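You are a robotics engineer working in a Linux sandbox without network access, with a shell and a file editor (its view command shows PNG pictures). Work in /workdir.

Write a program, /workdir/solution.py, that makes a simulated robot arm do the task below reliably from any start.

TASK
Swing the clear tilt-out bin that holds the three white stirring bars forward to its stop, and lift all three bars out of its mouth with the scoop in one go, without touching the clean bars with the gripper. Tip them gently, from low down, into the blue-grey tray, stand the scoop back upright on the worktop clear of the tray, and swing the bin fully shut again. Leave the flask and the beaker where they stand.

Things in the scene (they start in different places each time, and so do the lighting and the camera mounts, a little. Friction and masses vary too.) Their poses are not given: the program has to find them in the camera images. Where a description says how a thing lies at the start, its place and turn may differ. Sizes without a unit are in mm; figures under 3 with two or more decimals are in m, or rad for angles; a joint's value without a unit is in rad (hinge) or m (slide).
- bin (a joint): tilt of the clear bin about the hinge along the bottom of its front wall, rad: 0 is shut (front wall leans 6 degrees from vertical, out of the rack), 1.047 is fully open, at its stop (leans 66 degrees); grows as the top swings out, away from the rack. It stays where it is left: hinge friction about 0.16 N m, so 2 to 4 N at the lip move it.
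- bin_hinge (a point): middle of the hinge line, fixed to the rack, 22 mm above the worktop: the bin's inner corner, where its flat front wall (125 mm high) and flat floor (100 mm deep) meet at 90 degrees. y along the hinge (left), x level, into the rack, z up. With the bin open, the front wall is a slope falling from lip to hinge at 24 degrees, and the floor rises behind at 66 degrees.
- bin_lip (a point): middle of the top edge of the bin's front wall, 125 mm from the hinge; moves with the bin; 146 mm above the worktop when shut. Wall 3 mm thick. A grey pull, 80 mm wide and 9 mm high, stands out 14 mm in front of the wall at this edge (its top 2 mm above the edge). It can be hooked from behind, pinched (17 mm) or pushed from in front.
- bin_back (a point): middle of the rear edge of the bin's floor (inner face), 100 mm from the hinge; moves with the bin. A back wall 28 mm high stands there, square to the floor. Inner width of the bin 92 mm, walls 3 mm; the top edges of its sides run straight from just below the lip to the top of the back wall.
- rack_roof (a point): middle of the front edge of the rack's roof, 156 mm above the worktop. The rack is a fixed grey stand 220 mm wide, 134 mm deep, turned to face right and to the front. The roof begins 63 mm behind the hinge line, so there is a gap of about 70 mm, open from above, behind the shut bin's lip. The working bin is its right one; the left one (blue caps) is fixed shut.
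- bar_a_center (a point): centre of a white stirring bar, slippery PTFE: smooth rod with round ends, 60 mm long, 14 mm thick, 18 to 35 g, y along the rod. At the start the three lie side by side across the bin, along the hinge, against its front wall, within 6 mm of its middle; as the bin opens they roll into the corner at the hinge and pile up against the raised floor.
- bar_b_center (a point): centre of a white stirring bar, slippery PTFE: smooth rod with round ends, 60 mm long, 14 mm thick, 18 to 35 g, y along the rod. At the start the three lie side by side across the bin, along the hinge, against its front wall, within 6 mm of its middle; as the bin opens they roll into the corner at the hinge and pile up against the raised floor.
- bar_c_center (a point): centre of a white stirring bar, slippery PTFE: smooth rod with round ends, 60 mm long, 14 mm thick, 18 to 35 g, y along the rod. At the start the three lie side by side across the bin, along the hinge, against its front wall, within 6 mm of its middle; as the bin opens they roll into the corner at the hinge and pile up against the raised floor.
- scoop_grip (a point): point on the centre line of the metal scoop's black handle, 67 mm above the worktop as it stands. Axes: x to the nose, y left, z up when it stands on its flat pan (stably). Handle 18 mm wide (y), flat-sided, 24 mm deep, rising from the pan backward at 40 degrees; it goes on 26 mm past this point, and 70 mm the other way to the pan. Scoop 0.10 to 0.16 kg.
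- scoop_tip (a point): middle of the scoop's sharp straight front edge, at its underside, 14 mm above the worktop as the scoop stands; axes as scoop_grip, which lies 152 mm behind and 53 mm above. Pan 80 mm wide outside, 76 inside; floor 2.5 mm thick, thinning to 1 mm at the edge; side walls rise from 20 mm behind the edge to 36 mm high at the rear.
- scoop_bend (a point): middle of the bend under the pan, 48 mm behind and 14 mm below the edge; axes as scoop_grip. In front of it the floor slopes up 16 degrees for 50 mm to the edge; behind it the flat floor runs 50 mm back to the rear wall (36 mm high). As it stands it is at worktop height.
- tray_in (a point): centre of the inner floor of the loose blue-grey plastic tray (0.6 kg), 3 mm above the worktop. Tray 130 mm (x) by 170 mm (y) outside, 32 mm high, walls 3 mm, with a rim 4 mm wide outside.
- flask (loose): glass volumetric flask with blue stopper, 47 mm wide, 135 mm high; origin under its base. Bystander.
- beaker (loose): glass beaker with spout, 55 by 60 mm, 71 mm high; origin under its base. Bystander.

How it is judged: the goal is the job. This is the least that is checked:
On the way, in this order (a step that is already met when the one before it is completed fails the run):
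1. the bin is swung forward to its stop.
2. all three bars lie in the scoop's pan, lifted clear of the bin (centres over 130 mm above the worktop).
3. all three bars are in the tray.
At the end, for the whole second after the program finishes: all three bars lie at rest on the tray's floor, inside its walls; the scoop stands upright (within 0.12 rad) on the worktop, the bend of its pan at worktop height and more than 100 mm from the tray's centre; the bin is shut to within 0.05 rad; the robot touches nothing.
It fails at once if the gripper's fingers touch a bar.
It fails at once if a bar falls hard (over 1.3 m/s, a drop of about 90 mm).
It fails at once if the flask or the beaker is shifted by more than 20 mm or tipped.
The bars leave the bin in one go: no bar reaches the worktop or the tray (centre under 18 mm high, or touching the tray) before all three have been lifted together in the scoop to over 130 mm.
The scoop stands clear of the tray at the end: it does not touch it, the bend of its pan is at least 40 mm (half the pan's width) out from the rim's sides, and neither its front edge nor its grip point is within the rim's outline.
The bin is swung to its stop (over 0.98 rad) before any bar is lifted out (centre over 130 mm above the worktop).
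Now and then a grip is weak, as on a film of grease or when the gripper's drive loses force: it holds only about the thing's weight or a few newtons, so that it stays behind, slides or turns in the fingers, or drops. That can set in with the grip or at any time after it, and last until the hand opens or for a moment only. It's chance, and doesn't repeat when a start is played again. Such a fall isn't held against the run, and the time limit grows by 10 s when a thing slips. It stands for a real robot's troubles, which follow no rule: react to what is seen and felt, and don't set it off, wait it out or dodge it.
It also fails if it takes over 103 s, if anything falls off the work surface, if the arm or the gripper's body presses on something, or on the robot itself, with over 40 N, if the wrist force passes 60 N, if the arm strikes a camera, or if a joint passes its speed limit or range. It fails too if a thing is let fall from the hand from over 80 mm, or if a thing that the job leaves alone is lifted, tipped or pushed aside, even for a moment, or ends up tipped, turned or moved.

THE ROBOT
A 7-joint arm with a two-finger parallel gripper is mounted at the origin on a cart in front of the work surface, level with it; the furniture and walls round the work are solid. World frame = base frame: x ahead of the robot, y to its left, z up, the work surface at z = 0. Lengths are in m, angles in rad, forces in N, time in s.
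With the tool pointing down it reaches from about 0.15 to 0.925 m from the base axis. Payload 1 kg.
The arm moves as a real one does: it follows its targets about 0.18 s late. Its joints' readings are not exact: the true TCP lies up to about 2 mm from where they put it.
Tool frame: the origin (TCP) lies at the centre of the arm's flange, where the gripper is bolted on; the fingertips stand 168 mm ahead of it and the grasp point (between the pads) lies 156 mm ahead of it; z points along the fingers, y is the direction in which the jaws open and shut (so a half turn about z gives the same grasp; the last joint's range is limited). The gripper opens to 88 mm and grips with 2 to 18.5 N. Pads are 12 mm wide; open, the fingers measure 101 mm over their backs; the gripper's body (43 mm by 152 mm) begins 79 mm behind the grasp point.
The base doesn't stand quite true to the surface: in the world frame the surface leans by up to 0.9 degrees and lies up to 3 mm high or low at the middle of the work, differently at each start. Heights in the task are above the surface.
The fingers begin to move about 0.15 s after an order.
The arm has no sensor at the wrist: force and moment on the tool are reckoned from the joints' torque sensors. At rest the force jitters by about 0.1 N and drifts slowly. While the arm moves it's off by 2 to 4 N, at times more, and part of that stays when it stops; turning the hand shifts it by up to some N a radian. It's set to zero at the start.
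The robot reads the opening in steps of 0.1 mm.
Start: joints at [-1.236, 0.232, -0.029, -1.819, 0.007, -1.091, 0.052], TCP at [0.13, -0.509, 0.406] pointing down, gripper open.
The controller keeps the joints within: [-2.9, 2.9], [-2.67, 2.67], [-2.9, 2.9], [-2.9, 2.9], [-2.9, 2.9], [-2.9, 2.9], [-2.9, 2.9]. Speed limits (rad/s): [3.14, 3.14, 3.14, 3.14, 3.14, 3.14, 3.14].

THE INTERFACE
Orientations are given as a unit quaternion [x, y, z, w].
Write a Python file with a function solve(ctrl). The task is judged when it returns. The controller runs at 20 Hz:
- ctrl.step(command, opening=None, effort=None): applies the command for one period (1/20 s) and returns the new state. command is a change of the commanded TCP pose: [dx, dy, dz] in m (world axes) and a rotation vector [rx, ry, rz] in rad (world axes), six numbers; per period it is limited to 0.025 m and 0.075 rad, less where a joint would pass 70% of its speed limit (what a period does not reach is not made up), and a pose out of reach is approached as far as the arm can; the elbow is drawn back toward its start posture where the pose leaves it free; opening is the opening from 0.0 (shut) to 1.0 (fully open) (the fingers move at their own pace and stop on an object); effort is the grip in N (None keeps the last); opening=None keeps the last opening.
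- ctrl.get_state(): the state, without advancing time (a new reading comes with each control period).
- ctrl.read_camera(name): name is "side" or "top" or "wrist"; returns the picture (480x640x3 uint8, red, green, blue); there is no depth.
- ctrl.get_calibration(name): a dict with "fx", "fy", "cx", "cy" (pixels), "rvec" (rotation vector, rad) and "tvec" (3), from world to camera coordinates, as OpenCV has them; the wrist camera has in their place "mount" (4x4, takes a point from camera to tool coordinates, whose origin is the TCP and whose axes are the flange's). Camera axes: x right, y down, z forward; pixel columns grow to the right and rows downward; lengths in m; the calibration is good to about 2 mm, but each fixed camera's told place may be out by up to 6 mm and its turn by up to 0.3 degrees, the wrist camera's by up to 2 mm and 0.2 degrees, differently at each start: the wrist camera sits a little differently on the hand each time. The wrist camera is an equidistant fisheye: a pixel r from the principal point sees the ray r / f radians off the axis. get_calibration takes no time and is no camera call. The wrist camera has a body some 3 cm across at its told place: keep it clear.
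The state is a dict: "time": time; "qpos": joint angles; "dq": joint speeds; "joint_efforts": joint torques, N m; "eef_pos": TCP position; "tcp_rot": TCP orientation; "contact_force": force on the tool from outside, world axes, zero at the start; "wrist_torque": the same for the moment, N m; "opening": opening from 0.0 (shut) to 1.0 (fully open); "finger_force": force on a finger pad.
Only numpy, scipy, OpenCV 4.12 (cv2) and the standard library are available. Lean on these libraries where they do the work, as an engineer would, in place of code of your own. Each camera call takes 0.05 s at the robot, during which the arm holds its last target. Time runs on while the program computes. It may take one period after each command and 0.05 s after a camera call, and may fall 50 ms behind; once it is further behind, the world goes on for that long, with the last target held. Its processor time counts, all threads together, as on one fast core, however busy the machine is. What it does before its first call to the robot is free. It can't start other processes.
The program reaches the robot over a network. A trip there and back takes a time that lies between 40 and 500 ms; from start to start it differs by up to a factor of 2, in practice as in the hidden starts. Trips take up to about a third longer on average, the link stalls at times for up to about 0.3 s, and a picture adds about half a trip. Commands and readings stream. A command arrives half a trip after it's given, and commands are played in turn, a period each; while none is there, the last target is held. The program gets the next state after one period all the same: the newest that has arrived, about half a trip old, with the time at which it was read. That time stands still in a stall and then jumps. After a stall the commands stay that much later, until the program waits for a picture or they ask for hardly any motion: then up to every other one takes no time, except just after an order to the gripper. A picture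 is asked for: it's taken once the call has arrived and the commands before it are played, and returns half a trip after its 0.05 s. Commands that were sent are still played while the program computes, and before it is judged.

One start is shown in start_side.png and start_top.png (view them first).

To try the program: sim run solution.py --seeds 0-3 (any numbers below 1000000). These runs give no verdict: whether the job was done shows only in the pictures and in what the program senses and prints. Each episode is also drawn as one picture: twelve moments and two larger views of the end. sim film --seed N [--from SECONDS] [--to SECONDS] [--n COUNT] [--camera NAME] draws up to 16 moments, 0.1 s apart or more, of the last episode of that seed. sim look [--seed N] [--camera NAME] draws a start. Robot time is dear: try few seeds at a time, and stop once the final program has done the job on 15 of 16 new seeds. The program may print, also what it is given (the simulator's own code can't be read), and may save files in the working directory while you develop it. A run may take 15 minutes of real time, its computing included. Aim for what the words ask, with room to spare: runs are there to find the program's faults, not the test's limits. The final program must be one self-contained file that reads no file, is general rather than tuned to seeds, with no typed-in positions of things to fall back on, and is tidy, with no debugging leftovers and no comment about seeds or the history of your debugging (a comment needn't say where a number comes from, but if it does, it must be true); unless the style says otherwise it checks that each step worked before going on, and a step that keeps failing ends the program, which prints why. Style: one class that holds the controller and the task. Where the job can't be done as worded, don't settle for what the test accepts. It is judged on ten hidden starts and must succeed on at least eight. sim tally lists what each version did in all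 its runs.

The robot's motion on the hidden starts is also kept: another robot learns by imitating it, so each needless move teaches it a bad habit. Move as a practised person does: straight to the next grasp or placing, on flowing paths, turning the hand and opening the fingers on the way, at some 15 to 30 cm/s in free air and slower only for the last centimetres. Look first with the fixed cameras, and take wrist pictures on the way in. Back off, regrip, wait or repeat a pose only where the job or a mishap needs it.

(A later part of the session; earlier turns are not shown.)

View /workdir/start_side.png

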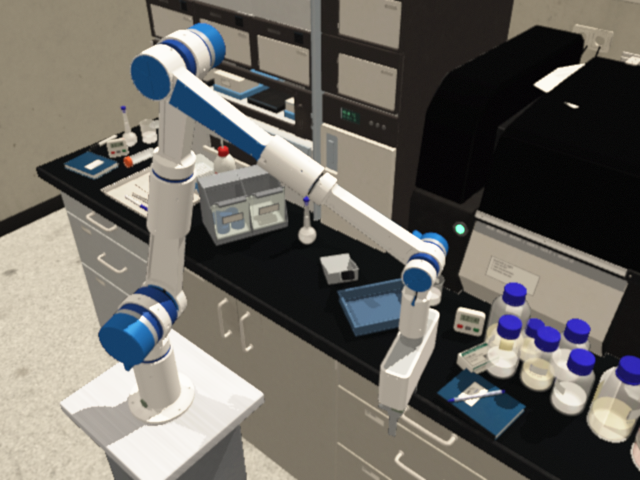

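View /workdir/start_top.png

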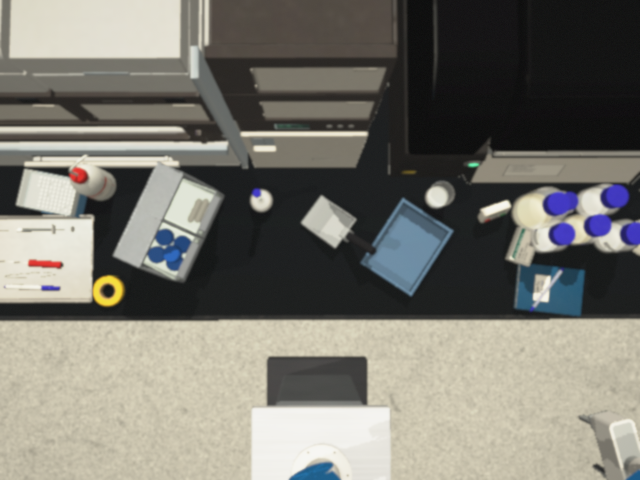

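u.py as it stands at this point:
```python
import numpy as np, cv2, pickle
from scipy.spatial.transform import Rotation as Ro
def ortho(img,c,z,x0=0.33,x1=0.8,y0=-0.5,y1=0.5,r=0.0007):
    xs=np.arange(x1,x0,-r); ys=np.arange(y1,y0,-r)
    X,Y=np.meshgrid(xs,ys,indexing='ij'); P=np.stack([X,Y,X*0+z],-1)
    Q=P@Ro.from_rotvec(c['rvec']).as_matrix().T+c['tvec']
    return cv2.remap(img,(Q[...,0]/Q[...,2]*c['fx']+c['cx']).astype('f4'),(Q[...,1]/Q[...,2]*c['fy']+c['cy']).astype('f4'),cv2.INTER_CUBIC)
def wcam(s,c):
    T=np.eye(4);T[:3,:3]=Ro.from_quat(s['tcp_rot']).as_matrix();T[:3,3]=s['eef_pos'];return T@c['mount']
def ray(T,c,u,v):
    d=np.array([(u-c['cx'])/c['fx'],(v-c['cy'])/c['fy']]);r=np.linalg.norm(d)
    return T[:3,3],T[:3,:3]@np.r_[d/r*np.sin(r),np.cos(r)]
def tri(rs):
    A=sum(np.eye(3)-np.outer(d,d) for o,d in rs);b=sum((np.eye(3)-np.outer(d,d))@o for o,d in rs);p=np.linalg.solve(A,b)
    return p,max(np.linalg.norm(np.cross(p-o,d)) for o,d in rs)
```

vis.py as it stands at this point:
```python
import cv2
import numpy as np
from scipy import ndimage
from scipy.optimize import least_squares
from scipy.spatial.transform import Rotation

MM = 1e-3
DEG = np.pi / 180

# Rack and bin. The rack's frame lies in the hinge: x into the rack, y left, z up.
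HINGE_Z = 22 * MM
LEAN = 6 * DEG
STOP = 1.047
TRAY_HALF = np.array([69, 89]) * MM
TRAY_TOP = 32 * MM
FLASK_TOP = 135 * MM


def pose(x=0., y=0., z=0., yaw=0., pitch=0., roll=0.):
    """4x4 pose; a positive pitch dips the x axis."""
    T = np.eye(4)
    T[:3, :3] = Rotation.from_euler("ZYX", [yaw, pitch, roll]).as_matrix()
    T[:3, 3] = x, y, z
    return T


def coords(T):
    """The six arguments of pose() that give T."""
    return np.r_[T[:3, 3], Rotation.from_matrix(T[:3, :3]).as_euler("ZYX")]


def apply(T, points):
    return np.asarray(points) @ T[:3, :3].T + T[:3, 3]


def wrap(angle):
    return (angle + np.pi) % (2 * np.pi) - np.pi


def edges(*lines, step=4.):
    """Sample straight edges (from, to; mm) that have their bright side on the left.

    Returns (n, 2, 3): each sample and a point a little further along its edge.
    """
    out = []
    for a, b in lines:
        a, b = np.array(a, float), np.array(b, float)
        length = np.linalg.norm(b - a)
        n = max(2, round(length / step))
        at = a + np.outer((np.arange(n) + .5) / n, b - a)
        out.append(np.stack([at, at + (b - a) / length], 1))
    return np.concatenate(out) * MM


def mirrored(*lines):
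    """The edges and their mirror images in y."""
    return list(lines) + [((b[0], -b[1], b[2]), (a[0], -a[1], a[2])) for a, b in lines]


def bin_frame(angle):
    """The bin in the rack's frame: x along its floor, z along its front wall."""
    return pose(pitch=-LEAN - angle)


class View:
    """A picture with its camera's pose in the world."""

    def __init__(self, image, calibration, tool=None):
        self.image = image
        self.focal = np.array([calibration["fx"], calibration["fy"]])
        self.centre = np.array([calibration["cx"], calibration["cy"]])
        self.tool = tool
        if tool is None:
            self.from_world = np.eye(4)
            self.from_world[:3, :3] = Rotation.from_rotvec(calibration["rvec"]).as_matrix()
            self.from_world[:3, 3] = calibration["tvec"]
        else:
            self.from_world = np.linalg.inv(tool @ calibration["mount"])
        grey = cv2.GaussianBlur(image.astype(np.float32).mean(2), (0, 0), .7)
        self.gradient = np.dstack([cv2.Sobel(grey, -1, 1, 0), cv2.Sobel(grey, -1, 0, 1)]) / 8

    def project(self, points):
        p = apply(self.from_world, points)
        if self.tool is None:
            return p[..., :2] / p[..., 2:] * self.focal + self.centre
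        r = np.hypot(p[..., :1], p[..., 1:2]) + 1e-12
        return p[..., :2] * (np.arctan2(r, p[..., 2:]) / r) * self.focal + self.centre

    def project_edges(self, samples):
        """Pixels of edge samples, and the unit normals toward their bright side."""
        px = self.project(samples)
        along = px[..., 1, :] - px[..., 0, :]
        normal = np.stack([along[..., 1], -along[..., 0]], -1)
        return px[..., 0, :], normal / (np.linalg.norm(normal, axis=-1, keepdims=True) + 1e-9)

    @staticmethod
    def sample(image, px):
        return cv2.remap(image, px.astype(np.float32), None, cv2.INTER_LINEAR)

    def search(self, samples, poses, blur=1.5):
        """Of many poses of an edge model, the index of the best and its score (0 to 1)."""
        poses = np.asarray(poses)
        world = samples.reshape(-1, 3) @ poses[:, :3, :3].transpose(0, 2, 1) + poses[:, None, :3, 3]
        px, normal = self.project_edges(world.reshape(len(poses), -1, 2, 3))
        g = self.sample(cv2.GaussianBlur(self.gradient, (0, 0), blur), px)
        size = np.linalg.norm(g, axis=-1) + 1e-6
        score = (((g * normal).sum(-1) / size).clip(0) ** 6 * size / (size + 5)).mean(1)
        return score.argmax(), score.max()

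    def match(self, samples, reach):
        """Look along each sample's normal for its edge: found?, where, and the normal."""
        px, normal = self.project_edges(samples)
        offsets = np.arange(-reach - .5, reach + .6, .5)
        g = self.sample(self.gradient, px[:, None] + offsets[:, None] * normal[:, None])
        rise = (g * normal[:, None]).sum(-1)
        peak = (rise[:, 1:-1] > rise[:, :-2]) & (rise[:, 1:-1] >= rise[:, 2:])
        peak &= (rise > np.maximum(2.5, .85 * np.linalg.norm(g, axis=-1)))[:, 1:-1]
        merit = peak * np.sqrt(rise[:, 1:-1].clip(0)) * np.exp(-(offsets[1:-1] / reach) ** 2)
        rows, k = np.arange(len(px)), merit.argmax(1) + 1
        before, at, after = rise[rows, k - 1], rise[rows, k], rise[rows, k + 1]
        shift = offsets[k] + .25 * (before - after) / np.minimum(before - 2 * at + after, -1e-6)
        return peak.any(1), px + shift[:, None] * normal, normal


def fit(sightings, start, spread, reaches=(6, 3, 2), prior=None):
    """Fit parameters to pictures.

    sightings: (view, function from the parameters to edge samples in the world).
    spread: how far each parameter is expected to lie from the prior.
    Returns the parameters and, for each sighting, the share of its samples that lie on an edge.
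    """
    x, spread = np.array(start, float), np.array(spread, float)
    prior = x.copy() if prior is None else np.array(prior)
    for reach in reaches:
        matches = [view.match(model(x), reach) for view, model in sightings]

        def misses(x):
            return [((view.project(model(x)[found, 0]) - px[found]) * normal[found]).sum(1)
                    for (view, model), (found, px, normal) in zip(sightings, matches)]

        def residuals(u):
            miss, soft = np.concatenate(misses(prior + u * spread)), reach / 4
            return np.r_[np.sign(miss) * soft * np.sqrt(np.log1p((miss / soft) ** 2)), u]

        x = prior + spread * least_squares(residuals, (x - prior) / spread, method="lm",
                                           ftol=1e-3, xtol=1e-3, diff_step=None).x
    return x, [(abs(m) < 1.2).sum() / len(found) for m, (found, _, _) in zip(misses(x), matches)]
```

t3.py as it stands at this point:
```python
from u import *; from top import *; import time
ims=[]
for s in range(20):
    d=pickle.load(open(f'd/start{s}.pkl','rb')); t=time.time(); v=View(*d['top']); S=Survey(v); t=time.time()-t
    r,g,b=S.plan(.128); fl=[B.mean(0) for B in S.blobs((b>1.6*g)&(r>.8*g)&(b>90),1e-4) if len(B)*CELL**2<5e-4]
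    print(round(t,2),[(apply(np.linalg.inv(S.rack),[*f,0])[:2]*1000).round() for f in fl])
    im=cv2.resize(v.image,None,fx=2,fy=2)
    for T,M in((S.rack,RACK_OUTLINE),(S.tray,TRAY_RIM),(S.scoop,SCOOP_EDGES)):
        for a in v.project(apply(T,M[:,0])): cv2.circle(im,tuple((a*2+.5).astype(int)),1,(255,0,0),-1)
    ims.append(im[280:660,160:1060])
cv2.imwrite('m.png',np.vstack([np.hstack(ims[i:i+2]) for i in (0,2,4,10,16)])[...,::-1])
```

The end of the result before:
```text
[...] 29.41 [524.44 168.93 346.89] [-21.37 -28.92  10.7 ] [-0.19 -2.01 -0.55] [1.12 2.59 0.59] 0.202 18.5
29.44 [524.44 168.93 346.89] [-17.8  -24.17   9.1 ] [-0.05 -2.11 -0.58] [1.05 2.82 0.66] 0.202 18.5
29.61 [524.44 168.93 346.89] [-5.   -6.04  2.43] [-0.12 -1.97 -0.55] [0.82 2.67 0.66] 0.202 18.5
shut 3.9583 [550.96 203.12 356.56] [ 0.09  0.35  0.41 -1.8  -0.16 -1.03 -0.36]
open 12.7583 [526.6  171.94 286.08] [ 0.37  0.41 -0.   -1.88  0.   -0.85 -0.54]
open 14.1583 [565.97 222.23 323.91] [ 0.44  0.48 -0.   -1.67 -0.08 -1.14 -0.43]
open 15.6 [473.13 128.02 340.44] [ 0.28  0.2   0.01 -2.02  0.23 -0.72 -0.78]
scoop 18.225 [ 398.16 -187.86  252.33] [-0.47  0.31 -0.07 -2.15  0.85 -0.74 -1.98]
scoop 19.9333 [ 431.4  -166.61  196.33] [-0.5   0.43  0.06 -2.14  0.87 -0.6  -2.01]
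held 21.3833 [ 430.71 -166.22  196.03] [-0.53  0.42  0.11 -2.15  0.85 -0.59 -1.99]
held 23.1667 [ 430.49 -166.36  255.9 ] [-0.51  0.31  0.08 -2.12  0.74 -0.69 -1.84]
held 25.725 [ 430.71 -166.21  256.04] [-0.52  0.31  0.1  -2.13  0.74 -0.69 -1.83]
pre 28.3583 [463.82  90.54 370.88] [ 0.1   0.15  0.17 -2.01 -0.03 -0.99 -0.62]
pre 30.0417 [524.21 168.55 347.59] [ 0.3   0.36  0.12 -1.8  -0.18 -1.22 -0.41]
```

```bash
cd /workdir; cat > solution.py <<'E'
"""Open the tilt-out bin, scoop its three stirring bars into the tray, and tidy up."""
from types import SimpleNamespace

import cv2
import numpy as np
from scipy import ndimage
from scipy.optimize import least_squares
from scipy.spatial.transform import Rotation

MM, DEG = 1e-3, np.pi / 180
PERIOD = .05
inv = np.linalg.inv


# ---------------------------------------------------------------- geometry

def pose(x=0., y=0., z=0., yaw=0., pitch=0., roll=0.):
    """A 4x4 pose. A positive pitch dips the x axis."""
    T = np.eye(4)
    T[:3, :3] = Rotation.from_euler("ZYX", [yaw, pitch, roll]).as_matrix()
    T[:3, 3] = x, y, z
    return T


def coords(T):
    """The six arguments of pose() that give T."""
    return np.r_[T[:3, 3], Rotation.from_matrix(T[:3, :3]).as_euler("ZYX")]


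def apply(T, points):
    """Points carried by one pose, or by each of a stack of poses."""
    return np.asarray(points) @ np.swapaxes(T[..., :3, :3], -1, -2) + (T[:, None, :3, 3] if T.ndim > 2 else T[:3, 3])


def wrap(angle, turn=2 * np.pi):
    return (angle + turn / 2) % turn - turn / 2


def lattice(xs, ys, z):
    """Points at every x and y (mm), at a height that may depend on x."""
    return np.array([(x, y, h) for x, h in np.broadcast(xs, z) for y in ys]) * MM


def shifted(poses, reach, step):
    """Each of the poses at every level shift within reach."""
    shifts = np.arange(-reach, reach + step / 2, step)
    out = np.tile(np.array(poses), (len(shifts), len(shifts), 1, 1, 1))
    out[..., 0, 3] += shifts[:, None, None]
    out[..., 1, 3] += shifts[None, :, None]
    return out.reshape(-1, 4, 4)


def edges(*lines, step=4.):
    """Samples of straight edges (from, to; mm) that are seen with their bright side on the left.

    Each sample is followed by a point a little further along its edge.
    """
    out = []
    for a, b in np.array(lines, float):
        length = np.linalg.norm(b - a)
        n = max(2, round(length / step))
        at = a + np.outer((np.arange(n) + .5) / n, b - a)
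        out.append(np.stack([at, at + (b - a) / length], 1).reshape(-1, 3))
    return np.concatenate(out) * MM


def mirrored(*lines):
    """The edges and their mirror images in y."""
    return list(lines) + [((b[0], -b[1], b[2]), (a[0], -a[1], a[2])) for a, b in lines]


def across(x, z, half):
    """An edge along y, bright toward +x; a negative half width turns it round."""
    return (x, half, z), (x, -half, z)


# ---------------------------------------------------------------- the things

# The rack's frame lies in the hinge: x into the rack, y left, z up.
HINGE_Z, ROOF_Z = 22 * MM, 156 * MM
LEAN, STOP = 6 * DEG, 1.047


def bin_frame(angle):
    """The bin in the rack's frame: x along its floor, z along its front wall."""
    return pose(pitch=-LEAN - angle)


RIM = ((12, 45.7, 109), (78, 45.7, 49.6)), ((78, 49.3, 49.6), (12, 49.3, 109))
PULL = across(-16.5, 125, 36)
BIN_SHUT = edges(*mirrored(*RIM, ((-6, 39.6, 125), (-15, 39.6, 125))), PULL, across(0, -1, 42))
BIN_OPEN = edges(*mirrored(*RIM), across(-.9, 122.1, 42), across(-1.1, 126.5, 42), across(102.5, 25.6, 42),
                 across(98.7, 30, -42), across(102.6, -3.3, -42))
RACK_FIXED = np.r_[edges(((62.2, 158, 132.4), (62.2, -50, 132.4)), step=6),
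                   apply(pose(y=108 * MM) @ bin_frame(0), edges(*RIM, step=6))]
RACK_OUTLINE = edges(((127, -54, 133), (127, 160, 133)), ((127, 162, 133), (65, 162, 133)),
                     ((65, -55, 133), (127, -55, 133)), ((-4, 160, -22), (-4, -54, -22)),
                     ((-2, -56, -22), (60, -56, -22)), step=8)

# The tray's frame lies on the worktop under its middle.
TRAY_FLOOR, TRAY_TOP = 3 * MM, 32 * MM
TRAY_INSIDE, TRAY_OUTSIDE = np.array([62, 82]) * MM, np.array([69, 89]) * MM
TRAY_RIM = edges(across(69, 32, -86), across(-69, 32, 86), *mirrored(((66, 89, 32), (-66, 89, 32))), step=8)

# The scoop's frame lies in the middle of its front edge.
TIP_Z = 14 * MM
SCOOP_OUTLINE = edges(across(0, .7, -37),
                      *mirrored(((-2, 40.3, .3), (-17, 40.3, -3.5)), ((-26, 40.3, 0), (-76, 40.3, 18.3)),
                                ((-90, 40.3, 22), (-97, 40.3, 22)), ((-98.4, 38, 22), (-98.4, 17, 22))), step=2.5)
SCOOP_EDGES = np.r_[SCOOP_OUTLINE, edges(*mirrored(((-98, 36, -14), (-98, 20, -14))), step=2.5)]
KEEL_X = np.arange(-150, 1, 2.)
KEEL = lattice(KEEL_X, [0], np.interp(KEEL_X, [-150, -109, -98, -48, 0], [30, -4.5, -14, -14, 0]))
PAN = lattice(np.linspace(-98, 0, 8), np.linspace(-40, 40, 6), -14)
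SCOOP_HULL = np.r_[PAN, lattice([-115, -135, -155, -178], [-25, 0, 25], [0, 15, 34, 55])]

# The hand's frame lies between the fingertips: x toward the camera, z back up the fingers.
HAND = pose(z=168 * MM, roll=np.pi)
FINGER_HALF = 5 * MM
HAND_HULL = np.r_[lattice([-6, 6], [-25, 0, 25], 0), lattice([-22, 0, 22], np.linspace(-76, 76, 9), 91)]
PADS = pose(z=17 * MM)
GRASP = pose(-135 * MM, 0, 39 * MM, pitch=-30 * DEG) @ inv(PADS)  # the hand in the scoop's frame
AJAR, GRIP_FORCE, HANDLE_OPENING = .55, 18.5, 18 / 88

FAST, BRISK, SLOW = .27, .16, .05
CARRY_PITCH = -3 * DEG
TALL = .14  # the height allowed for whatever else stands on the worktop

# The plan of the worktop.
CELL = 2 * MM
PLAN_X, PLAN_Y = np.arange(.25, .8, CELL), np.arange(-.6, .6, CELL)
PLAN = np.stack(np.broadcast_arrays(PLAN_X[:, None], PLAN_Y, 0.), -1)


class Trouble(Exception):
    """A step cannot be completed."""


class Slip(Trouble):
    """The scoop is not held as it was gripped."""


# ---------------------------------------------------------------- pictures

def make_view(image, calibration, tool=None):
    """A picture with its camera. The wrist camera needs the tool's pose."""
    if tool is None:
        from_world = pose(*calibration["tvec"])
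        from_world[:3, :3] = Rotation.from_rotvec(calibration["rvec"]).as_matrix()
    else:
        from_world = inv(tool @ calibration["mount"])
    grey = cv2.GaussianBlur(cv2.cvtColor(image, cv2.COLOR_RGB2GRAY).astype(np.float32), (0, 0), .7)
    return SimpleNamespace(image=image, tool=tool, from_world=from_world,
                           focal=np.array([calibration["fx"], calibration["fy"]]),
                           centre=np.array([calibration["cx"], calibration["cy"]]),
                           gradient=np.dstack([cv2.Sobel(grey, -1, 1, 0), cv2.Sobel(grey, -1, 0, 1)]) / 8)


def project(view, points):
    p = points @ view.from_world[:3, :3].T + view.from_world[:3, 3]
    if view.tool is None:
        return p[..., :2] / p[..., 2:] * view.focal + view.centre
    r = np.hypot(p[..., :1], p[..., 1:2]) + 1e-12
    return p[..., :2] * (np.arctan2(r, p[..., 2:]) / r) * view.focal + view.centre


def project_edges(view, samples):
    """The pixels of edge samples, and the unit normals toward their bright side."""
    px = project(view, samples)
    along = px[..., 1::2, :] - px[..., ::2, :]
    normal = np.stack([along[..., 1], -along[..., 0]], -1)
    return px[..., ::2, :], normal / (np.linalg.norm(normal, axis=-1, keepdims=True) + 1e-9)


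def pick(image, px):
    return cv2.remap(image, px.astype(np.float32), None, cv2.INTER_LINEAR)


def search(view, samples, poses, blur=1.5):
    """Of many poses of an edge model, the one that the picture shows best, and its score from 0 to 1."""
    px, normal = project_edges(view, apply(poses, samples))
    g = pick(cv2.GaussianBlur(view.gradient, (0, 0), blur), px)
    size = np.linalg.norm(g, axis=-1) + 1e-6
    score = (((g * normal).sum(-1) / size).clip(0) ** 6 * size / (size + 5)).mean(1)
    return poses[score.argmax()], score.max()


def match(view, samples, reach):
    """Look along each sample's normal for its edge: whether found, at which pixel, and the normal."""
    px, normal = project_edges(view, samples)
    offsets = np.arange(-reach - .5, reach + .6, .5)
    g = pick(view.gradient, px[:, None] + offsets[:, None] * normal[:, None])
    rise = (g * normal[:, None]).sum(-1)
    peak = (rise[:, 1:-1] > rise[:, :-2]) & (rise[:, 1:-1] >= rise[:, 2:])
    peak &= (rise > np.maximum(2.5, .85 * np.linalg.norm(g, axis=-1)))[:, 1:-1]
    merit = peak * np.sqrt(rise[:, 1:-1].clip(0)) * np.exp(-(offsets[1:-1] / reach) ** 2)
    rows, k = np.arange(len(px)), merit.argmax(1) + 1
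    before, at, after = rise[rows, k - 1], rise[rows, k], rise[rows, k + 1]
    shift = offsets[k] + .25 * (before - after) / np.minimum(before - 2 * at + after, -1e-6)
    return peak.any(1), px + shift[:, None] * normal, normal


def fit(view, model, start, spread, reaches=(6, 3, 2)):
    """Fit model(parameters), a set of edge samples in the world, to a picture.

    spread says how far each parameter may be from its start. Returns the parameters
    and the share of the samples that lie on an edge.
    """
    start, spread = np.array(start, float), np.array(spread, float)
    u = np.zeros(len(start))
    for reach in reaches:
        found, px, normal = match(view, model(start + u * spread), reach)

        def misses(u):
            return ((project(view, model(start + u * spread)[::2]) - px) * normal).sum(1)[found]

        def residuals(u):
            miss, soft = misses(u), reach / 4
            return np.r_[np.sign(miss) * soft * np.sqrt(np.log1p((miss / soft) ** 2)), u]

        u = least_squares(residuals, u, ftol=1e-2, max_nfev=8).x
    return start + u * spread, (abs(misses(u)) < 1.2).sum() / len(found)


def fit_pose(view, samples, start, spread, reaches=(6, 3, 2)):
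    """Fit a rigid edge model, letting it shift and turn in the frame of its start pose."""
    x, share = fit(view, lambda x: apply(start @ pose(*x), samples), np.zeros(len(spread)), spread, reaches)
    return start @ pose(*x), share


def plan_colours(view, height):
    """Red, green and blue of the top picture laid on the plan at this height."""
    return pick(view.image, project(view, PLAN + (0, 0, height))).astype(int).transpose(2, 0, 1)


def patches(mask, least, most):
    """The x, y points of each patch of the plan whose area lies between the bounds."""
    labels, _ = ndimage.label(mask)
    area = np.bincount(labels.ravel())[1:] * CELL ** 2
    return [PLAN[labels == k + 1][:, :2] for k in np.flatnonzero((area > least) & (area < most))]


def best_pose(view, name, samples, groups):
    """The upright pose of a thing in the top picture, from groups of candidates."""
    tries = [search(view, samples, poses, blur=1.) for poses in groups]
    start, score = max(tries, key=lambda t: t[1], default=(None, 0))
    if score < .45:
        raise Trouble(f"the top camera does not show the {name} standing on the worktop")
    return fit_pose(view, samples, start, [.01, .01, 1e-5, .1], (3, 2))[0]


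def find_rack(view):
    """By the blue caps in its left bin."""
    r, g, b = plan_colours(view, .05)
    caps = ((b > 1.7 * r) & (b > 1.25 * g) & (g > 1.25 * r) & (b > 70)).astype(np.uint8)
    caps = cv2.morphologyEx(cv2.morphologyEx(caps, cv2.MORPH_OPEN, np.ones((4, 4))), cv2.MORPH_CLOSE, np.ones((5, 5)))
    turns = np.array([pose(yaw=yaw) @ pose(-.04, -.108, HINGE_Z) for yaw in np.arange(10, 100, 3) * DEG])
    return best_pose(view, "rack", RACK_OUTLINE,
                     [shifted(pose(*p.mean(0)) @ turns, .015, .005) for p in patches(caps, .002, .009)])


def find_tray(view):
    r, g, b = plan_colours(view, TRAY_TOP)
    groups = []
    for p in patches((b > 1.12 * r) & (g > 1.07 * r) & (b > 75), .012, .05):
        centre, _, turn = cv2.minAreaRect(p.astype(np.float32))
        groups.append(shifted([pose(*centre, 0, yaw * DEG) for yaw in (turn, turn + 90)], .004, .004))
    return best_pose(view, "tray", TRAY_RIM, groups)


def find_scoop(view):
    """By its pale pan; the nose is taken to point away from the robot."""
    r, g, b = plan_colours(view, TIP_Z)
    pale = cv2.morphologyEx(((r > 85) & (b < 1.15 * r)).astype(np.uint8), cv2.MORPH_CLOSE, np.ones((3, 3)))
    core = cv2.distanceTransform(pale, cv2.DIST_L2, 5) * CELL > .031
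    turns = np.array([pose(yaw=yaw) @ pose(.05, 0, TIP_Z) for yaw in np.arange(-60, 120, 4) * DEG])
    return best_pose(view, "scoop", SCOOP_OUTLINE.reshape(-1, 2, 3)[::3].reshape(-1, 3),
                     [shifted(pose(*p.mean(0)) @ turns, .006, .003) for p in patches(core, 1e-4, .0015)])


def box(T, x0, x1, y0, y1):
    """The cells of the plan under a rectangle in the frame T."""
    corners = apply(T, [(x0, y0, 0), (x1, y0, 0), (x1, y1, 0), (x0, y1, 0)])
    cells = np.round((corners - PLAN[0, 0])[:, 1::-1] / CELL).astype(np.int32)
    return cv2.fillConvexPoly(np.zeros(PLAN.shape[:2], np.uint8), cells, 1) > 0


def tray_box(tray, margin=0.):
    x, y = TRAY_OUTSIDE + margin
    return box(tray, -x, x, -y, y)


def map_heights(view, rack, tray, scoop):
    """How high things may stand round each cell of the plan, and where the dark worktop is bare."""
    light = plan_colours(view, 0).max(0)
    taken = light > np.percentile(light[box(scoop, -.15, .05, -.1, .1)], 30) + 45
    taken &= ~box(scoop, -.19, .008, -.05, .05) & ~tray_box(tray, .012)
    labels, _ = ndimage.label(cv2.morphologyEx(taken.astype(np.uint8), cv2.MORPH_OPEN, np.ones((3, 3))))
    floor = np.isin(labels, labels[0][labels[0] > 0])  # what reaches back to the robot lies off the worktop
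    heights = TALL * ((labels > 0) & ~floor)
    heights[tray_box(tray)] = TRAY_TOP
    heights[box(rack, -.125, -.07, -.05, .05)] = .085
    heights[box(rack, -.07, 0, -.05, .05)] = .12
    heights[box(rack, -.01, .13, -.055, .165)] = ROOF_Z
    disc = cv2.getStructuringElement(cv2.MORPH_ELLIPSE, (13, 13))
    bare = cv2.dilate(((heights > 0) | floor).astype(np.uint8), disc, iterations=2) == 0
    return cv2.dilate(heights, disc), bare


# ---------------------------------------------------------------- the job

class BarTransfer:
    """Holds the controller and does the job."""

    def __init__(self, ctrl):
        self.ctrl = ctrl
        self.state = ctrl.get_state()
        self.target = self.measured()
        self.usual_force = np.zeros(3)
        self.held = None  # the scoop in the tool's frame while it is gripped

    def run(self):
        self.survey()
        self.open_bin()
        self.grip_scoop()
        self.scoop_bars()
        self.pour_bars()
        self.stand_scoop()
        self.shut_bin()

    # ------------------------------------------------------------ moving

    def measured(self):
        T = pose(*self.state["eef_pos"])
        T[:3, :3] = Rotation.from_quat(self.state["tcp_rot"]).as_matrix()
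        return T

    def step(self, target, opening=None, effort=None):
        turn = Rotation.from_matrix(target[:3, :3] @ self.target[:3, :3].T).as_rotvec()
        self.state = self.ctrl.step(np.r_[target[:3, 3] - self.target[:3, 3], turn], opening, effort)
        self.target = target

    def wait(self, done, seconds, opening=None, effort=None):
        """Hold still until done() or the time is up; says whether it was done."""
        for _ in range(round(seconds / PERIOD)):
            self.step(self.target, opening, effort)
            if done():
                return True
        return False

    def move(self, frame, legs, blend=.45, opening=None):
        """Carry a frame on the tool through legs of (pose, speed), rounding the corners over `blend` seconds."""
        points, times = [coords(self.target @ frame)], [0.]
        for goal, speed in legs:
            change = coords(goal) - points[-1]
            change[3:] = wrap(change[3:])
            points.append(points[-1] + change)
            times.append(times[-1] + max(np.linalg.norm(change[:3]) / speed,
                                         np.linalg.norm(change[3:]) / min(1., 8 * speed), 1e-3))
        window = np.hanning(round(blend / PERIOD) + 2)[1:-1]
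        clock = np.arange(2 - len(window), np.ceil(times[-1] / PERIOD) + len(window)) * PERIOD
        path = [np.convolve(np.interp(clock, times, c), window / window.sum(), "valid") for c in np.transpose(points)]
        for p in np.transpose(path):
            self.step(pose(*p) @ inv(frame), opening)

    def on_plan(self, layer, points):
        """A layer of the plan under points in the world."""
        cells = np.round((points[..., :2] - self.bias - PLAN[0, 0, :2]) / CELL).astype(int)
        return layer[cells[..., 0].clip(0, len(PLAN_X) - 1), cells[..., 1].clip(0, len(PLAN_Y) - 1)]

    def route(self, start, goal, hull, speed=FAST):
        """Legs straight from start to goal, arched just enough to take the hull over what stands between."""
        a, change = coords(start), coords(goal) - coords(start)
        change[3:] = wrap(change[3:])
        share = np.linspace(0, 1, 21)
        line = a + np.outer(share, change)
        points = apply(np.array([pose(*p) for p in line]), hull)
        under = self.on_plan(self.heights, points)
        lift = np.where(under > 0, under + .022 - points[..., 2], 0).max(1).clip(0)
        corners = cv2.convexHull(np.float32(np.c_[np.r_[0, share, 1], np.r_[-1, lift, -1]]), returnPoints=False)
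        arch = [k - 1 for k in sorted(corners.ravel())[1:-1] if lift[k - 1] > 0]
        return [(pose(z=lift[k]) @ pose(*line[k]), speed) for k in arch] + [(goal, speed)]

    def at_rack(self, x, y, z, pitch=0.):
        """A pose given in mm and degrees in the rack's frame."""
        return self.rack @ pose(x * MM, y * MM, z * MM, pitch=pitch * DEG)

    # ------------------------------------------------------------ seeing

    def look(self, settle=True):
        """A wrist picture, by default once the arm has caught up with its target."""
        if settle:
            self.wait(lambda: np.linalg.norm(self.state["eef_pos"] - self.target[:3, 3]) < 3.5 * MM, 1.5)
        image = self.ctrl.read_camera("wrist")
        self.state = self.ctrl.get_state()
        return make_view(image, self.ctrl.get_calibration("wrist"), self.measured())

    def survey(self):
        """Find everything in the top picture."""
        view = make_view(self.ctrl.read_camera("top"), self.ctrl.get_calibration("top"))
        self.rack, self.tray, self.scoop = find_rack(view), find_tray(view), find_scoop(view)
        self.heights, self.bare = map_heights(view, self.rack, self.tray, self.scoop)
        self.bias = np.zeros(2)  # where things are by the wrist camera, less where the top camera puts them

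    def correct_bias(self, change):
        self.bias = self.bias + change
        self.tray, self.scoop = pose(*change) @ self.tray, pose(*change) @ self.scoop

    def worktop(self, x, y):
        """The worktop's height: the flattest plane through where the rack and the scoop were seen to stand."""
        a, b = self.rack[:3, 3] - (0, 0, HINGE_Z), self.scoop_foot
        along = (b - a)[:2]
        return a[2] + (b - a)[2] * (np.array([x, y]) - a[:2]) @ along / (along @ along)

    def see_bin(self, view, expected, refine):
        """The bin's angle in a wrist picture; refine also takes the rack's pose from it."""
        samples = BIN_OPEN if expected > STOP / 2 else BIN_SHUT
        angles = np.arange(-.35, .36, .015) + expected
        found, _ = search(view, samples, np.array([self.rack @ bin_frame(a) for a in angles]))
        angle = -coords(inv(self.rack) @ found)[4] - LEAN

        def model(x):
            return apply(self.rack @ pose(*x[:6]), np.r_[apply(bin_frame(x[6]), samples), RACK_FIXED])

        x, share = fit(view, model, np.r_[np.zeros(6), angle], [.002] * 3 + [.01, .004, .004, .03])
        print("bin", np.round(x * 1000, 1), share)
        if share < .4:
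            raise Trouble("the wrist camera does not show the bin where it should be")
        if refine:
            self.rack = self.rack @ pose(*x[:6])
        return x[6]

    def check_grip(self, view):
        """Measure how the scoop lies in the hand, which can only have turned and slid between the pads."""
        pads = view.tool @ HAND @ PADS
        gripped = inv(pads) @ view.tool @ self.held

        def model(x):
            return apply(pads @ pose(*x) @ gripped, SCOOP_EDGES)

        x, share = fit(view, model, np.zeros(6), [.001, .001, .001, .01, .03, .004], (8, 4, 2))
        print("held", np.round(x * 1000, 1), share)
        if share < .4 or abs(x[4]) > 6 * DEG:
            raise Slip("the scoop has slipped in the fingers")
        self.held = HAND @ PADS @ pose(*x) @ gripped

    # ------------------------------------------------------------ the bin

    def hook(self, angle):
        """The shut fingers, pointing down, against the inside of the front wall near the lip."""
        return self.rack @ pose(*apply(bin_frame(angle), (0, .012, .112)) + (FINGER_HALF, 0, 0))

    def open_bin(self):
        above = self.at_rack(-50, 5, 160)
        midway = (coords(self.target @ HAND) + coords(above)) / 2
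        midway[0] = max(midway[0], .7 * above[0, 3])  # round the robot's own base
        midway[2] = max(midway[2], TALL + .07)
        self.move(HAND, [(pose(*midway), .3), (above, .3)], .6, opening=0.)

        view = self.look()
        samples = np.r_[apply(bin_frame(0), BIN_SHUT), RACK_FIXED]
        turns = [pose(z=z) @ self.rack for z in (-.004, 0, .004)]
        start, _ = search(view, samples.reshape(-1, 2, 3)[::2].reshape(-1, 3), shifted(turns, .016, .002), blur=2.)
        rack, share = fit_pose(view, samples, start, [.004] * 3 + [.03, .005, .005], (8, 4, 2))
        print("rack", (coords(rack) - coords(self.rack)).round(4), share)
        if share < .5:
            raise Trouble("the wrist camera does not show the shut bin")
        self.correct_bias((rack - self.rack)[:2, 3])
        self.rack = rack

        legs = [(self.at_rack(10, 12, 150), BRISK), (self.at_rack(8, 12, 112), .12)]
        angle = 0.
        for overshoot in (.02, .045, .07):
            legs += [(self.hook(a), .09) for a in np.linspace(angle, STOP - .08, 12)]
            self.move(HAND, legs + [(self.hook(STOP + overshoot), .04)], .3)
            self.move(HAND, [(self.at_rack(-103, 10, 80), BRISK), (self.at_rack(-110, 0, 115, -5), BRISK)], .3)
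            angle = self.see_bin(self.look(), STOP, refine=True)
            if angle > STOP - .025:
                return
            legs = [(pose(z=.03) @ self.hook(angle - .1), BRISK)]
        raise Trouble("the bin does not swing to its stop")

    def push(self, angle):
        """The shut fingers, slanting forward, against the front of the pull."""
        slant = pose(pitch=-30 * DEG)
        corners = apply(inv(slant) @ bin_frame(angle), [(-.017, .018, .118), (-.017, .018, .127)])
        return self.rack @ slant @ pose(corners[:, 0].min() - FINGER_HALF, .018, corners[:, 2].mean() - .013)

    def shut_bin(self):
        angle = STOP
        for overshoot in (.015, .04, .065):
            before = self.push(angle) @ pose(-.022)
            legs = self.route(self.target @ HAND, before @ pose(z=.03), HAND_HULL) + [(before, BRISK)]
            legs += [(self.push(a), .1) for a in np.linspace(angle, .08, 12)]
            self.move(HAND, legs + [(self.push(-overshoot), .04)], .35, opening=0.)
            self.move(HAND, [(self.at_rack(-55, 14, 128, -27), BRISK), (self.at_rack(-55, 8, 160, -15), BRISK)], .3)
            angle = self.see_bin(self.look(), 0., refine=False)
            if angle < .025:
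                return
        raise Trouble("the bin does not shut")

    # ------------------------------------------------------------ the scoop

    def grip_scoop(self):
        self.move(HAND, self.route(self.target @ HAND, self.scoop @ GRASP @ pose(z=.075), HAND_HULL), opening=AJAR)
        view = self.look()
        turns = [pose(z=z) @ self.scoop for z in (-.005, 0, .005)]
        start, _ = search(view, SCOOP_OUTLINE, shifted(turns, .01, .002), blur=2.)
        scoop, share = fit_pose(view, SCOOP_EDGES, start, [.004] * 3 + [.05, .005, .005], (8, 4, 2))
        print("scoop", (coords(scoop) - coords(self.scoop)).round(4), share)
        if share < .5:
            raise Trouble("the wrist camera does not show the scoop")
        self.correct_bias((scoop - self.scoop)[:2, 3])
        self.scoop, self.scoop_foot = scoop, scoop[:3, 3] - (0, 0, TIP_Z)

        self.move(HAND, [(scoop @ GRASP @ pose(z=.02), BRISK), (scoop @ GRASP, .08)], .3)
        self.wait(lambda: self.state["finger_force"] > .8 * GRIP_FORCE, 1.5, 0., GRIP_FORCE)
        self.held = inv(self.target) @ scoop
        self.move(self.held, [(pose(z=.03) @ scoop, BRISK)], .3)
        self.wait(lambda: False, .1)
        self.check_grip(self.look(settle=False))

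    def carry(self, goal, speed=FAST):
        """Legs that take the scoop to the goal, with the hand, over whatever stands between."""
        return self.route(self.target @ self.held, goal, np.r_[SCOOP_HULL, apply(GRASP, HAND_HULL)], speed)

    def in_bin(self, up_floor, up_wall, pitch):
        """The scoop with its edge so many mm from the open bin's corner, dipped by so many degrees."""
        return self.at_rack(*apply(bin_frame(STOP), (up_floor, 0, up_wall)), pitch)

    def scoop_bars(self):
        self.move(self.held, self.carry(self.at_rack(-145, 0, 92, 32)))
        self.check_grip(self.look(settle=False))

        # Down the front wall on the sloping part of the pan, until its edge is under the bars.
        self.move(self.held, [(self.in_bin(17, 105, 44), BRISK), (self.in_bin(2, 70, 44), .1),
                              (self.in_bin(-1, 50, 44), .06), (self.in_bin(-1, 20, 44), .06),
                              (self.in_bin(-1, .5, 44), .035)], .3)
        self.wait(lambda: False, .1)
        # Up the raised floor while levelling, so that the bars roll back into the pan; then out of the mouth.
        self.move(self.held, [(self.in_bin(7, .3, 42), SLOW), (self.in_bin(22, -.5, 31), SLOW),
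                              (self.in_bin(44, -1.5, 16), SLOW), (self.in_bin(62, -2.5, 3), SLOW),
                              (self.at_rack(-8, 0, 95, -3), .1), (self.at_rack(-45, 0, 150, -3), BRISK)], .3)
        view = self.look()
        self.check_grip(view)

    def pouring_poses(self):
        """The scoop's poses from level over the tray to steep inside it, each as low as the tray allows."""
        centre, turn = self.tray[:2, 3], coords(self.tray)[3]
        easiest = np.arctan2(centre[1], centre[0]) + 60 * DEG
        yaw = easiest + wrap(turn - easiest, np.pi / 2)
        half = TRAY_INSIDE[round((yaw - turn) / (np.pi / 2)) % 2]
        frame = pose(*centre, self.worktop(*centre), yaw)
        poses = []
        for pitch in np.array([0, 8, 14, 20, 25, 30, 35, 40]) * DEG:
            x = np.interp(pitch / DEG, [20, 30, 40], [107, 86, 72]) * MM - half + (half - TRAY_INSIDE[0]) / 2
            keel = apply(pose(x, pitch=pitch), KEEL)
            below = np.where(keel[:, 0] < 6 * MM - half, TRAY_TOP, TRAY_FLOOR)
            poses.append(frame @ pose(x, 0, (below + 6 * MM - keel[:, 2]).max(), pitch=pitch))
        return poses

    def pour_bars(self):
        poses = self.pouring_poses()
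        above = pose(z=.035) @ poses[0] @ pose(pitch=CARRY_PITCH)
        self.move(self.held, self.carry(above, .22) + [(pose(z=.004) @ poses[1], .09)] + [(p, SLOW) for p in poses[2:]], .55)
        self.wait(lambda: False, .15)
        self.move(self.held, [(pose(z=.03) @ poses[-1], .12), (pose(z=.065) @ poses[-2] @ pose(-.03), BRISK)], .35)
        view = self.look()
        self.check_grip(view)

    def free_spot(self):
        """Where to stand the scoop: on bare worktop, well clear of the tray, and on the way back to the bin."""
        here, onward = self.target @ self.held, self.at_rack(-150, 0, 0)
        spots = np.array([pose(*here[:2, 3], TIP_Z, yaw) for yaw in np.arange(0, 91, 15) * DEG])
        spots = shifted(spots, .36, .02)
        spots = spots[self.on_plan(self.bare, spots[:, :3, 3]) & (spots[:, 0, 3] < self.rack[0, 3] + .03)]
        spots = spots[self.on_plan(self.bare, apply(spots, SCOOP_HULL)).all(1)]
        hand = apply(spots, apply(GRASP, HAND_HULL))
        good = (self.on_plan(self.heights, hand) < hand[..., 2] - .015).all(1)
        bend = apply(inv(self.tray) @ spots, [(-.048, 0, 0)])[:, 0, :2]
        good &= (abs(bend) - TRAY_OUTSIDE).max(1) > .06
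        by_bin = apply(inv(self.rack) @ spots, SCOOP_HULL)
        good &= ~((by_bin[..., 0] > -.23) & (abs(by_bin[..., 1] - .018) < .095)).any(1)
        if not good.any():
            raise Trouble("there is no free place to stand the scoop")
        spots, grips = spots[good], (spots[good] @ GRASP)[:, :2, 3]
        turns = sum(abs(np.arctan2(spots[:, 1, 0], spots[:, 0, 0]) - coords(T)[3]) for T in (here, onward))
        ways = sum(np.linalg.norm(grips - T[:2, 3], axis=1) for T in (here @ GRASP, onward))
        spot = spots[np.argmin(ways + .1 * turns)]
        return pose(z=self.worktop(*spot[:2, 3])) @ spot

    def stand_scoop(self):
        spot = self.free_spot()
        self.move(self.held, self.carry(pose(z=.04) @ spot) + [(pose(z=.012) @ spot, .12), (pose(z=-.001) @ spot, .04)], .4)
        self.wait(lambda: False, .1)
        self.held = None
        self.wait(lambda: self.state["opening"] > HANDLE_OPENING + .05, 1.5, AJAR)
        self.move(HAND, [(self.target @ HAND @ pose(z=.07), BRISK)], .3)
        scoop, share = fit_pose(self.look(), SCOOP_EDGES, spot, [.004] * 3 + [.05, .02, .02], (10, 5, 2))
        print("stood", (coords(scoop) - coords(spot)).round(4), share)
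        self.heights[box(pose(*-self.bias) @ spot, -.19, .01, -.05, .05)] = .095


def solve(ctrl):
    try:
        BarTransfer(ctrl).run()
    except Trouble as trouble:
        print("Stopped:", trouble)
E
cat > tail.py <<'E'

import pickle as _pk, sys as _sys, traceback as _tb
class _Rec:
    def __init__(s,c): s.c=c; s.log=[]; s.pics=[]; s.job=None
    def tag(s):
        f=_sys._getframe(2); n=[]
        while f: 
            if f.f_code.co_name=='run': break
            n.append(f.f_code.co_name); f=f.f_back
        return n[-1] if n else ''
    def step(s,cmd,opening=None,effort=None):
        st=s.c.step(cmd,opening,effort); s.log.append((st,s.job.target,s.tag())); return st
    def get_state(s): return s.c.get_state()
    def get_calibration(s,n): return s.c.get_calibration(n)
    def read_camera(s,n):
        im=s.c.read_camera(n); st=s.c.get_state()
        s.pics.append(dict(cam=n,im=im,st=st,tag=s.tag(),cal=s.c.get_calibration(n),job={k:v for k,v in vars(s.job).items() if k not in('ctrl','heights','bare')})); return im
def solve(ctrl):
    r=_Rec(ctrl); r.job=BarTransfer(r)
    try: r.job.run(); print('DONE')
    except Trouble as t: print('Stopped:',t)
    except Exception: print(_tb.format_exc())
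    key='%.6f'%abs(ctrl.get_calibration('top')['tvec'][0])
    print('KEY',key)
    _pk.dump(dict(log=r.log,pics=r.pics,job={k:v for k,v in vars(r.job).items() if k!='ctrl'}),open('/workdir/d/r_%s.pkl'%key,'wb'))
E
cat > go.sh <<'E'
#!/bin/bash
# go.sh SEEDS [extra tail]
cat solution.py tail.py $2 > dev.py
sim run dev.py --seeds $1 | tee d/last.txt
awk '/^seed [0-9]+:/{s=$2} /KEY/{print s,$2}' d/last.txt | while read s k; do mkdir -p runs; n=$(ls runs | wc -l); cp d/r_$k.pkl runs/$(printf %03d $n)_${s%:}.pkl; mv d/r_$k.pkl d/run${s%:}.pkl; done
E
chmod +x go.sh
cat > show.py <<'E'
import sys; from u import *
d=pickle.load(open(f'd/run{sys.argv[1]}.pkl','rb'))
im=[]
for p in d['pics']:
    i=p['im'].copy(); cv2.putText(i,'%s %.1f'%(p['tag'],p['st']['time']),(5,470),0,.7,(255,0,0),2); im.append(i)
while len(im)%3: im.append(im[0]*0)
cv2.imwrite('m.png',np.vstack([np.hstack(im[i:i+3]) for i in range(0,len(im),3)])[...,::-1])
E
cat > t7.py <<'E'
from u import *; from solution import *; import time
ims=[]
for s in range(20):
    d=pickle.load(open(f'd/start{s}.pkl','rb'))
    class C:
        get_state=lambda self:d['s']; read_camera=lambda self,n:d[n][0]; get_calibration=lambda self,n:d[n][1]
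    j=BarTransfer(C()); t=time.time(); j.survey(); t1=time.time(); j.scoop_foot=j.scoop[:3,3]-(0,0,TIP_Z)
    j.held=HAND@inv(GRASP); P=j.pouring_poses(); j.target=pose(z=.065)@P[-2]@inv(j.held); t2=time.time(); sp=j.free_spot(); t3=time.time()
    j.target=pose(z=.03)@j.scoop@inv(j.held); r1=j.carry(j.at_rack(-145,0,92,32))
    j.target=j.at_rack(-45,0,150,-3)@inv(j.held); r2=j.carry(pose(z=.035)@P[0])
    j.target=pose(z=.065)@P[-2]@inv(j.held); r3=j.carry(pose(z=.04)@sp)
    print(s,round(t1-t,2),round(t3-t2,2),[[int(T[2,3]*1000) for T,_ in r] for r in(r1,r2,r3)],[int(T[2,3]*1000) for T in P],round(coords(P[0])[3]/DEG),round(coords(sp)[3]/DEG))
    im=np.stack(plan_colours(make_view(*d['top']),0),-1).astype('u1').copy(); im[...,0]=np.maximum(im[...,0],j.heights*1200); im[...,1]+=(j.bare*25).astype('u1')
    for T,c in((sp,(255,255,0)),(P[0],(255,0,255))):
        for q in apply(T,SCOOP_HULL): cv2.circle(im,tuple(((q-PLAN[0,0])[1::-1]/CELL).astype(int)),1,c,-1)
    ims.append(im[::-1,::-1])
cv2.imwrite('m.png',np.vstack([np.hstack(ims[i:i+3]) for i in range(0,18,3)])[...,::-1])
E
OMP_NUM_THREADS=1 python3 t7.py
```

View /workdir/m.png

```text
0 0.22 0.01 [[113], [74], [67, 54]] [39, 24, 10, 9, 9, 9, 9, 9] 23 45
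1 0.13 0.01 [[67, 114], [176, 176, 176, 175, 83], [67, 54]] [48, 34, 23, 9, 10, 9, 9, 9] 85 75
2 0.19 0.01 [[113], [155, 120, 83], [67, 54]] [48, 34, 23, 8, 10, 8, 8, 8] 42 45
3 0.19 0.01 [[114], [180, 175, 83], [67, 54]] [48, 34, 23, 9, 10, 9, 9, 9] -18 0
4 0.14 0.01 [[114], [155, 83], [67, 54]] [48, 34, 23, 9, 10, 9, 9, 9] 105 45
5 0.2 0.01 [[113], [83], [58, 54]] [48, 34, 23, 9, 10, 9, 9, 9] 31 30
6 0.18 0.01 [[114], [74], [67, 54]] [39, 24, 10, 9, 9, 9, 9, 9] -3 0
7 0.16 0.01 [[113], [175, 175, 106, 83], [54]] [48, 34, 23, 9, 10, 9, 9, 9] 82 60
8 0.14 0.01 [[114], [155, 83], [67, 54]] [48, 34, 23, 9, 10, 9, 9, 9] 96 60
9 0.13 0.01 [[67, 114], [177, 177, 175, 74], [67, 54]] [39, 24, 10, 9, 9, 9, 9, 9] 15 15
10 0.19 0.01 [[114], [74], [54]] [39, 24, 10, 8, 8, 8, 8, 8] 57 60
11 0.19 0.01 [[114], [83], [67, 58, 54]] [48, 34, 23, 9, 10, 9, 9, 9] 58 15
12 0.14 0.01 [[114], [74], [67, 54]] [39, 24, 10, 9, 9, 9, 9, 9] 17 45
13 0.19 0.01 [[114], [177, 177, 177, 177, 177, 177, 175, 83], [67, 54]] [48, 34, 23, 9, 10, 9, 9, 9] 94 45
14 0.2 0.01 [[67, 114], [155, 83], [67, 54]] [48, 34, 23, 9, 10, 9, 9, 9] 65 60
15 0.2 0.01 [[113], [74], [54]] [39, 24, 10, 9, 9, 9, 9, 9] 70 60
16 0.18 0.01 [[113], [155, 120, 83], [67, 54]] [48, 34, 23, 9, 10, 9, 9, 9] 92 15
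17 0.14 0.01 [[113], [83], [67, 65, 63, 54]] [48, 34, 23, 9, 10, 9, 9, 9] 9 15
18 0.18 0.01 [[113], [83], [54]] [48, 34, 23, 9, 10, 9, 9, 9] 77 75
19 0.13 0.01 [[113], [83], [67, 54]] [48, 34, 23, 9, 10, 9, 9, 9] 16 45
```

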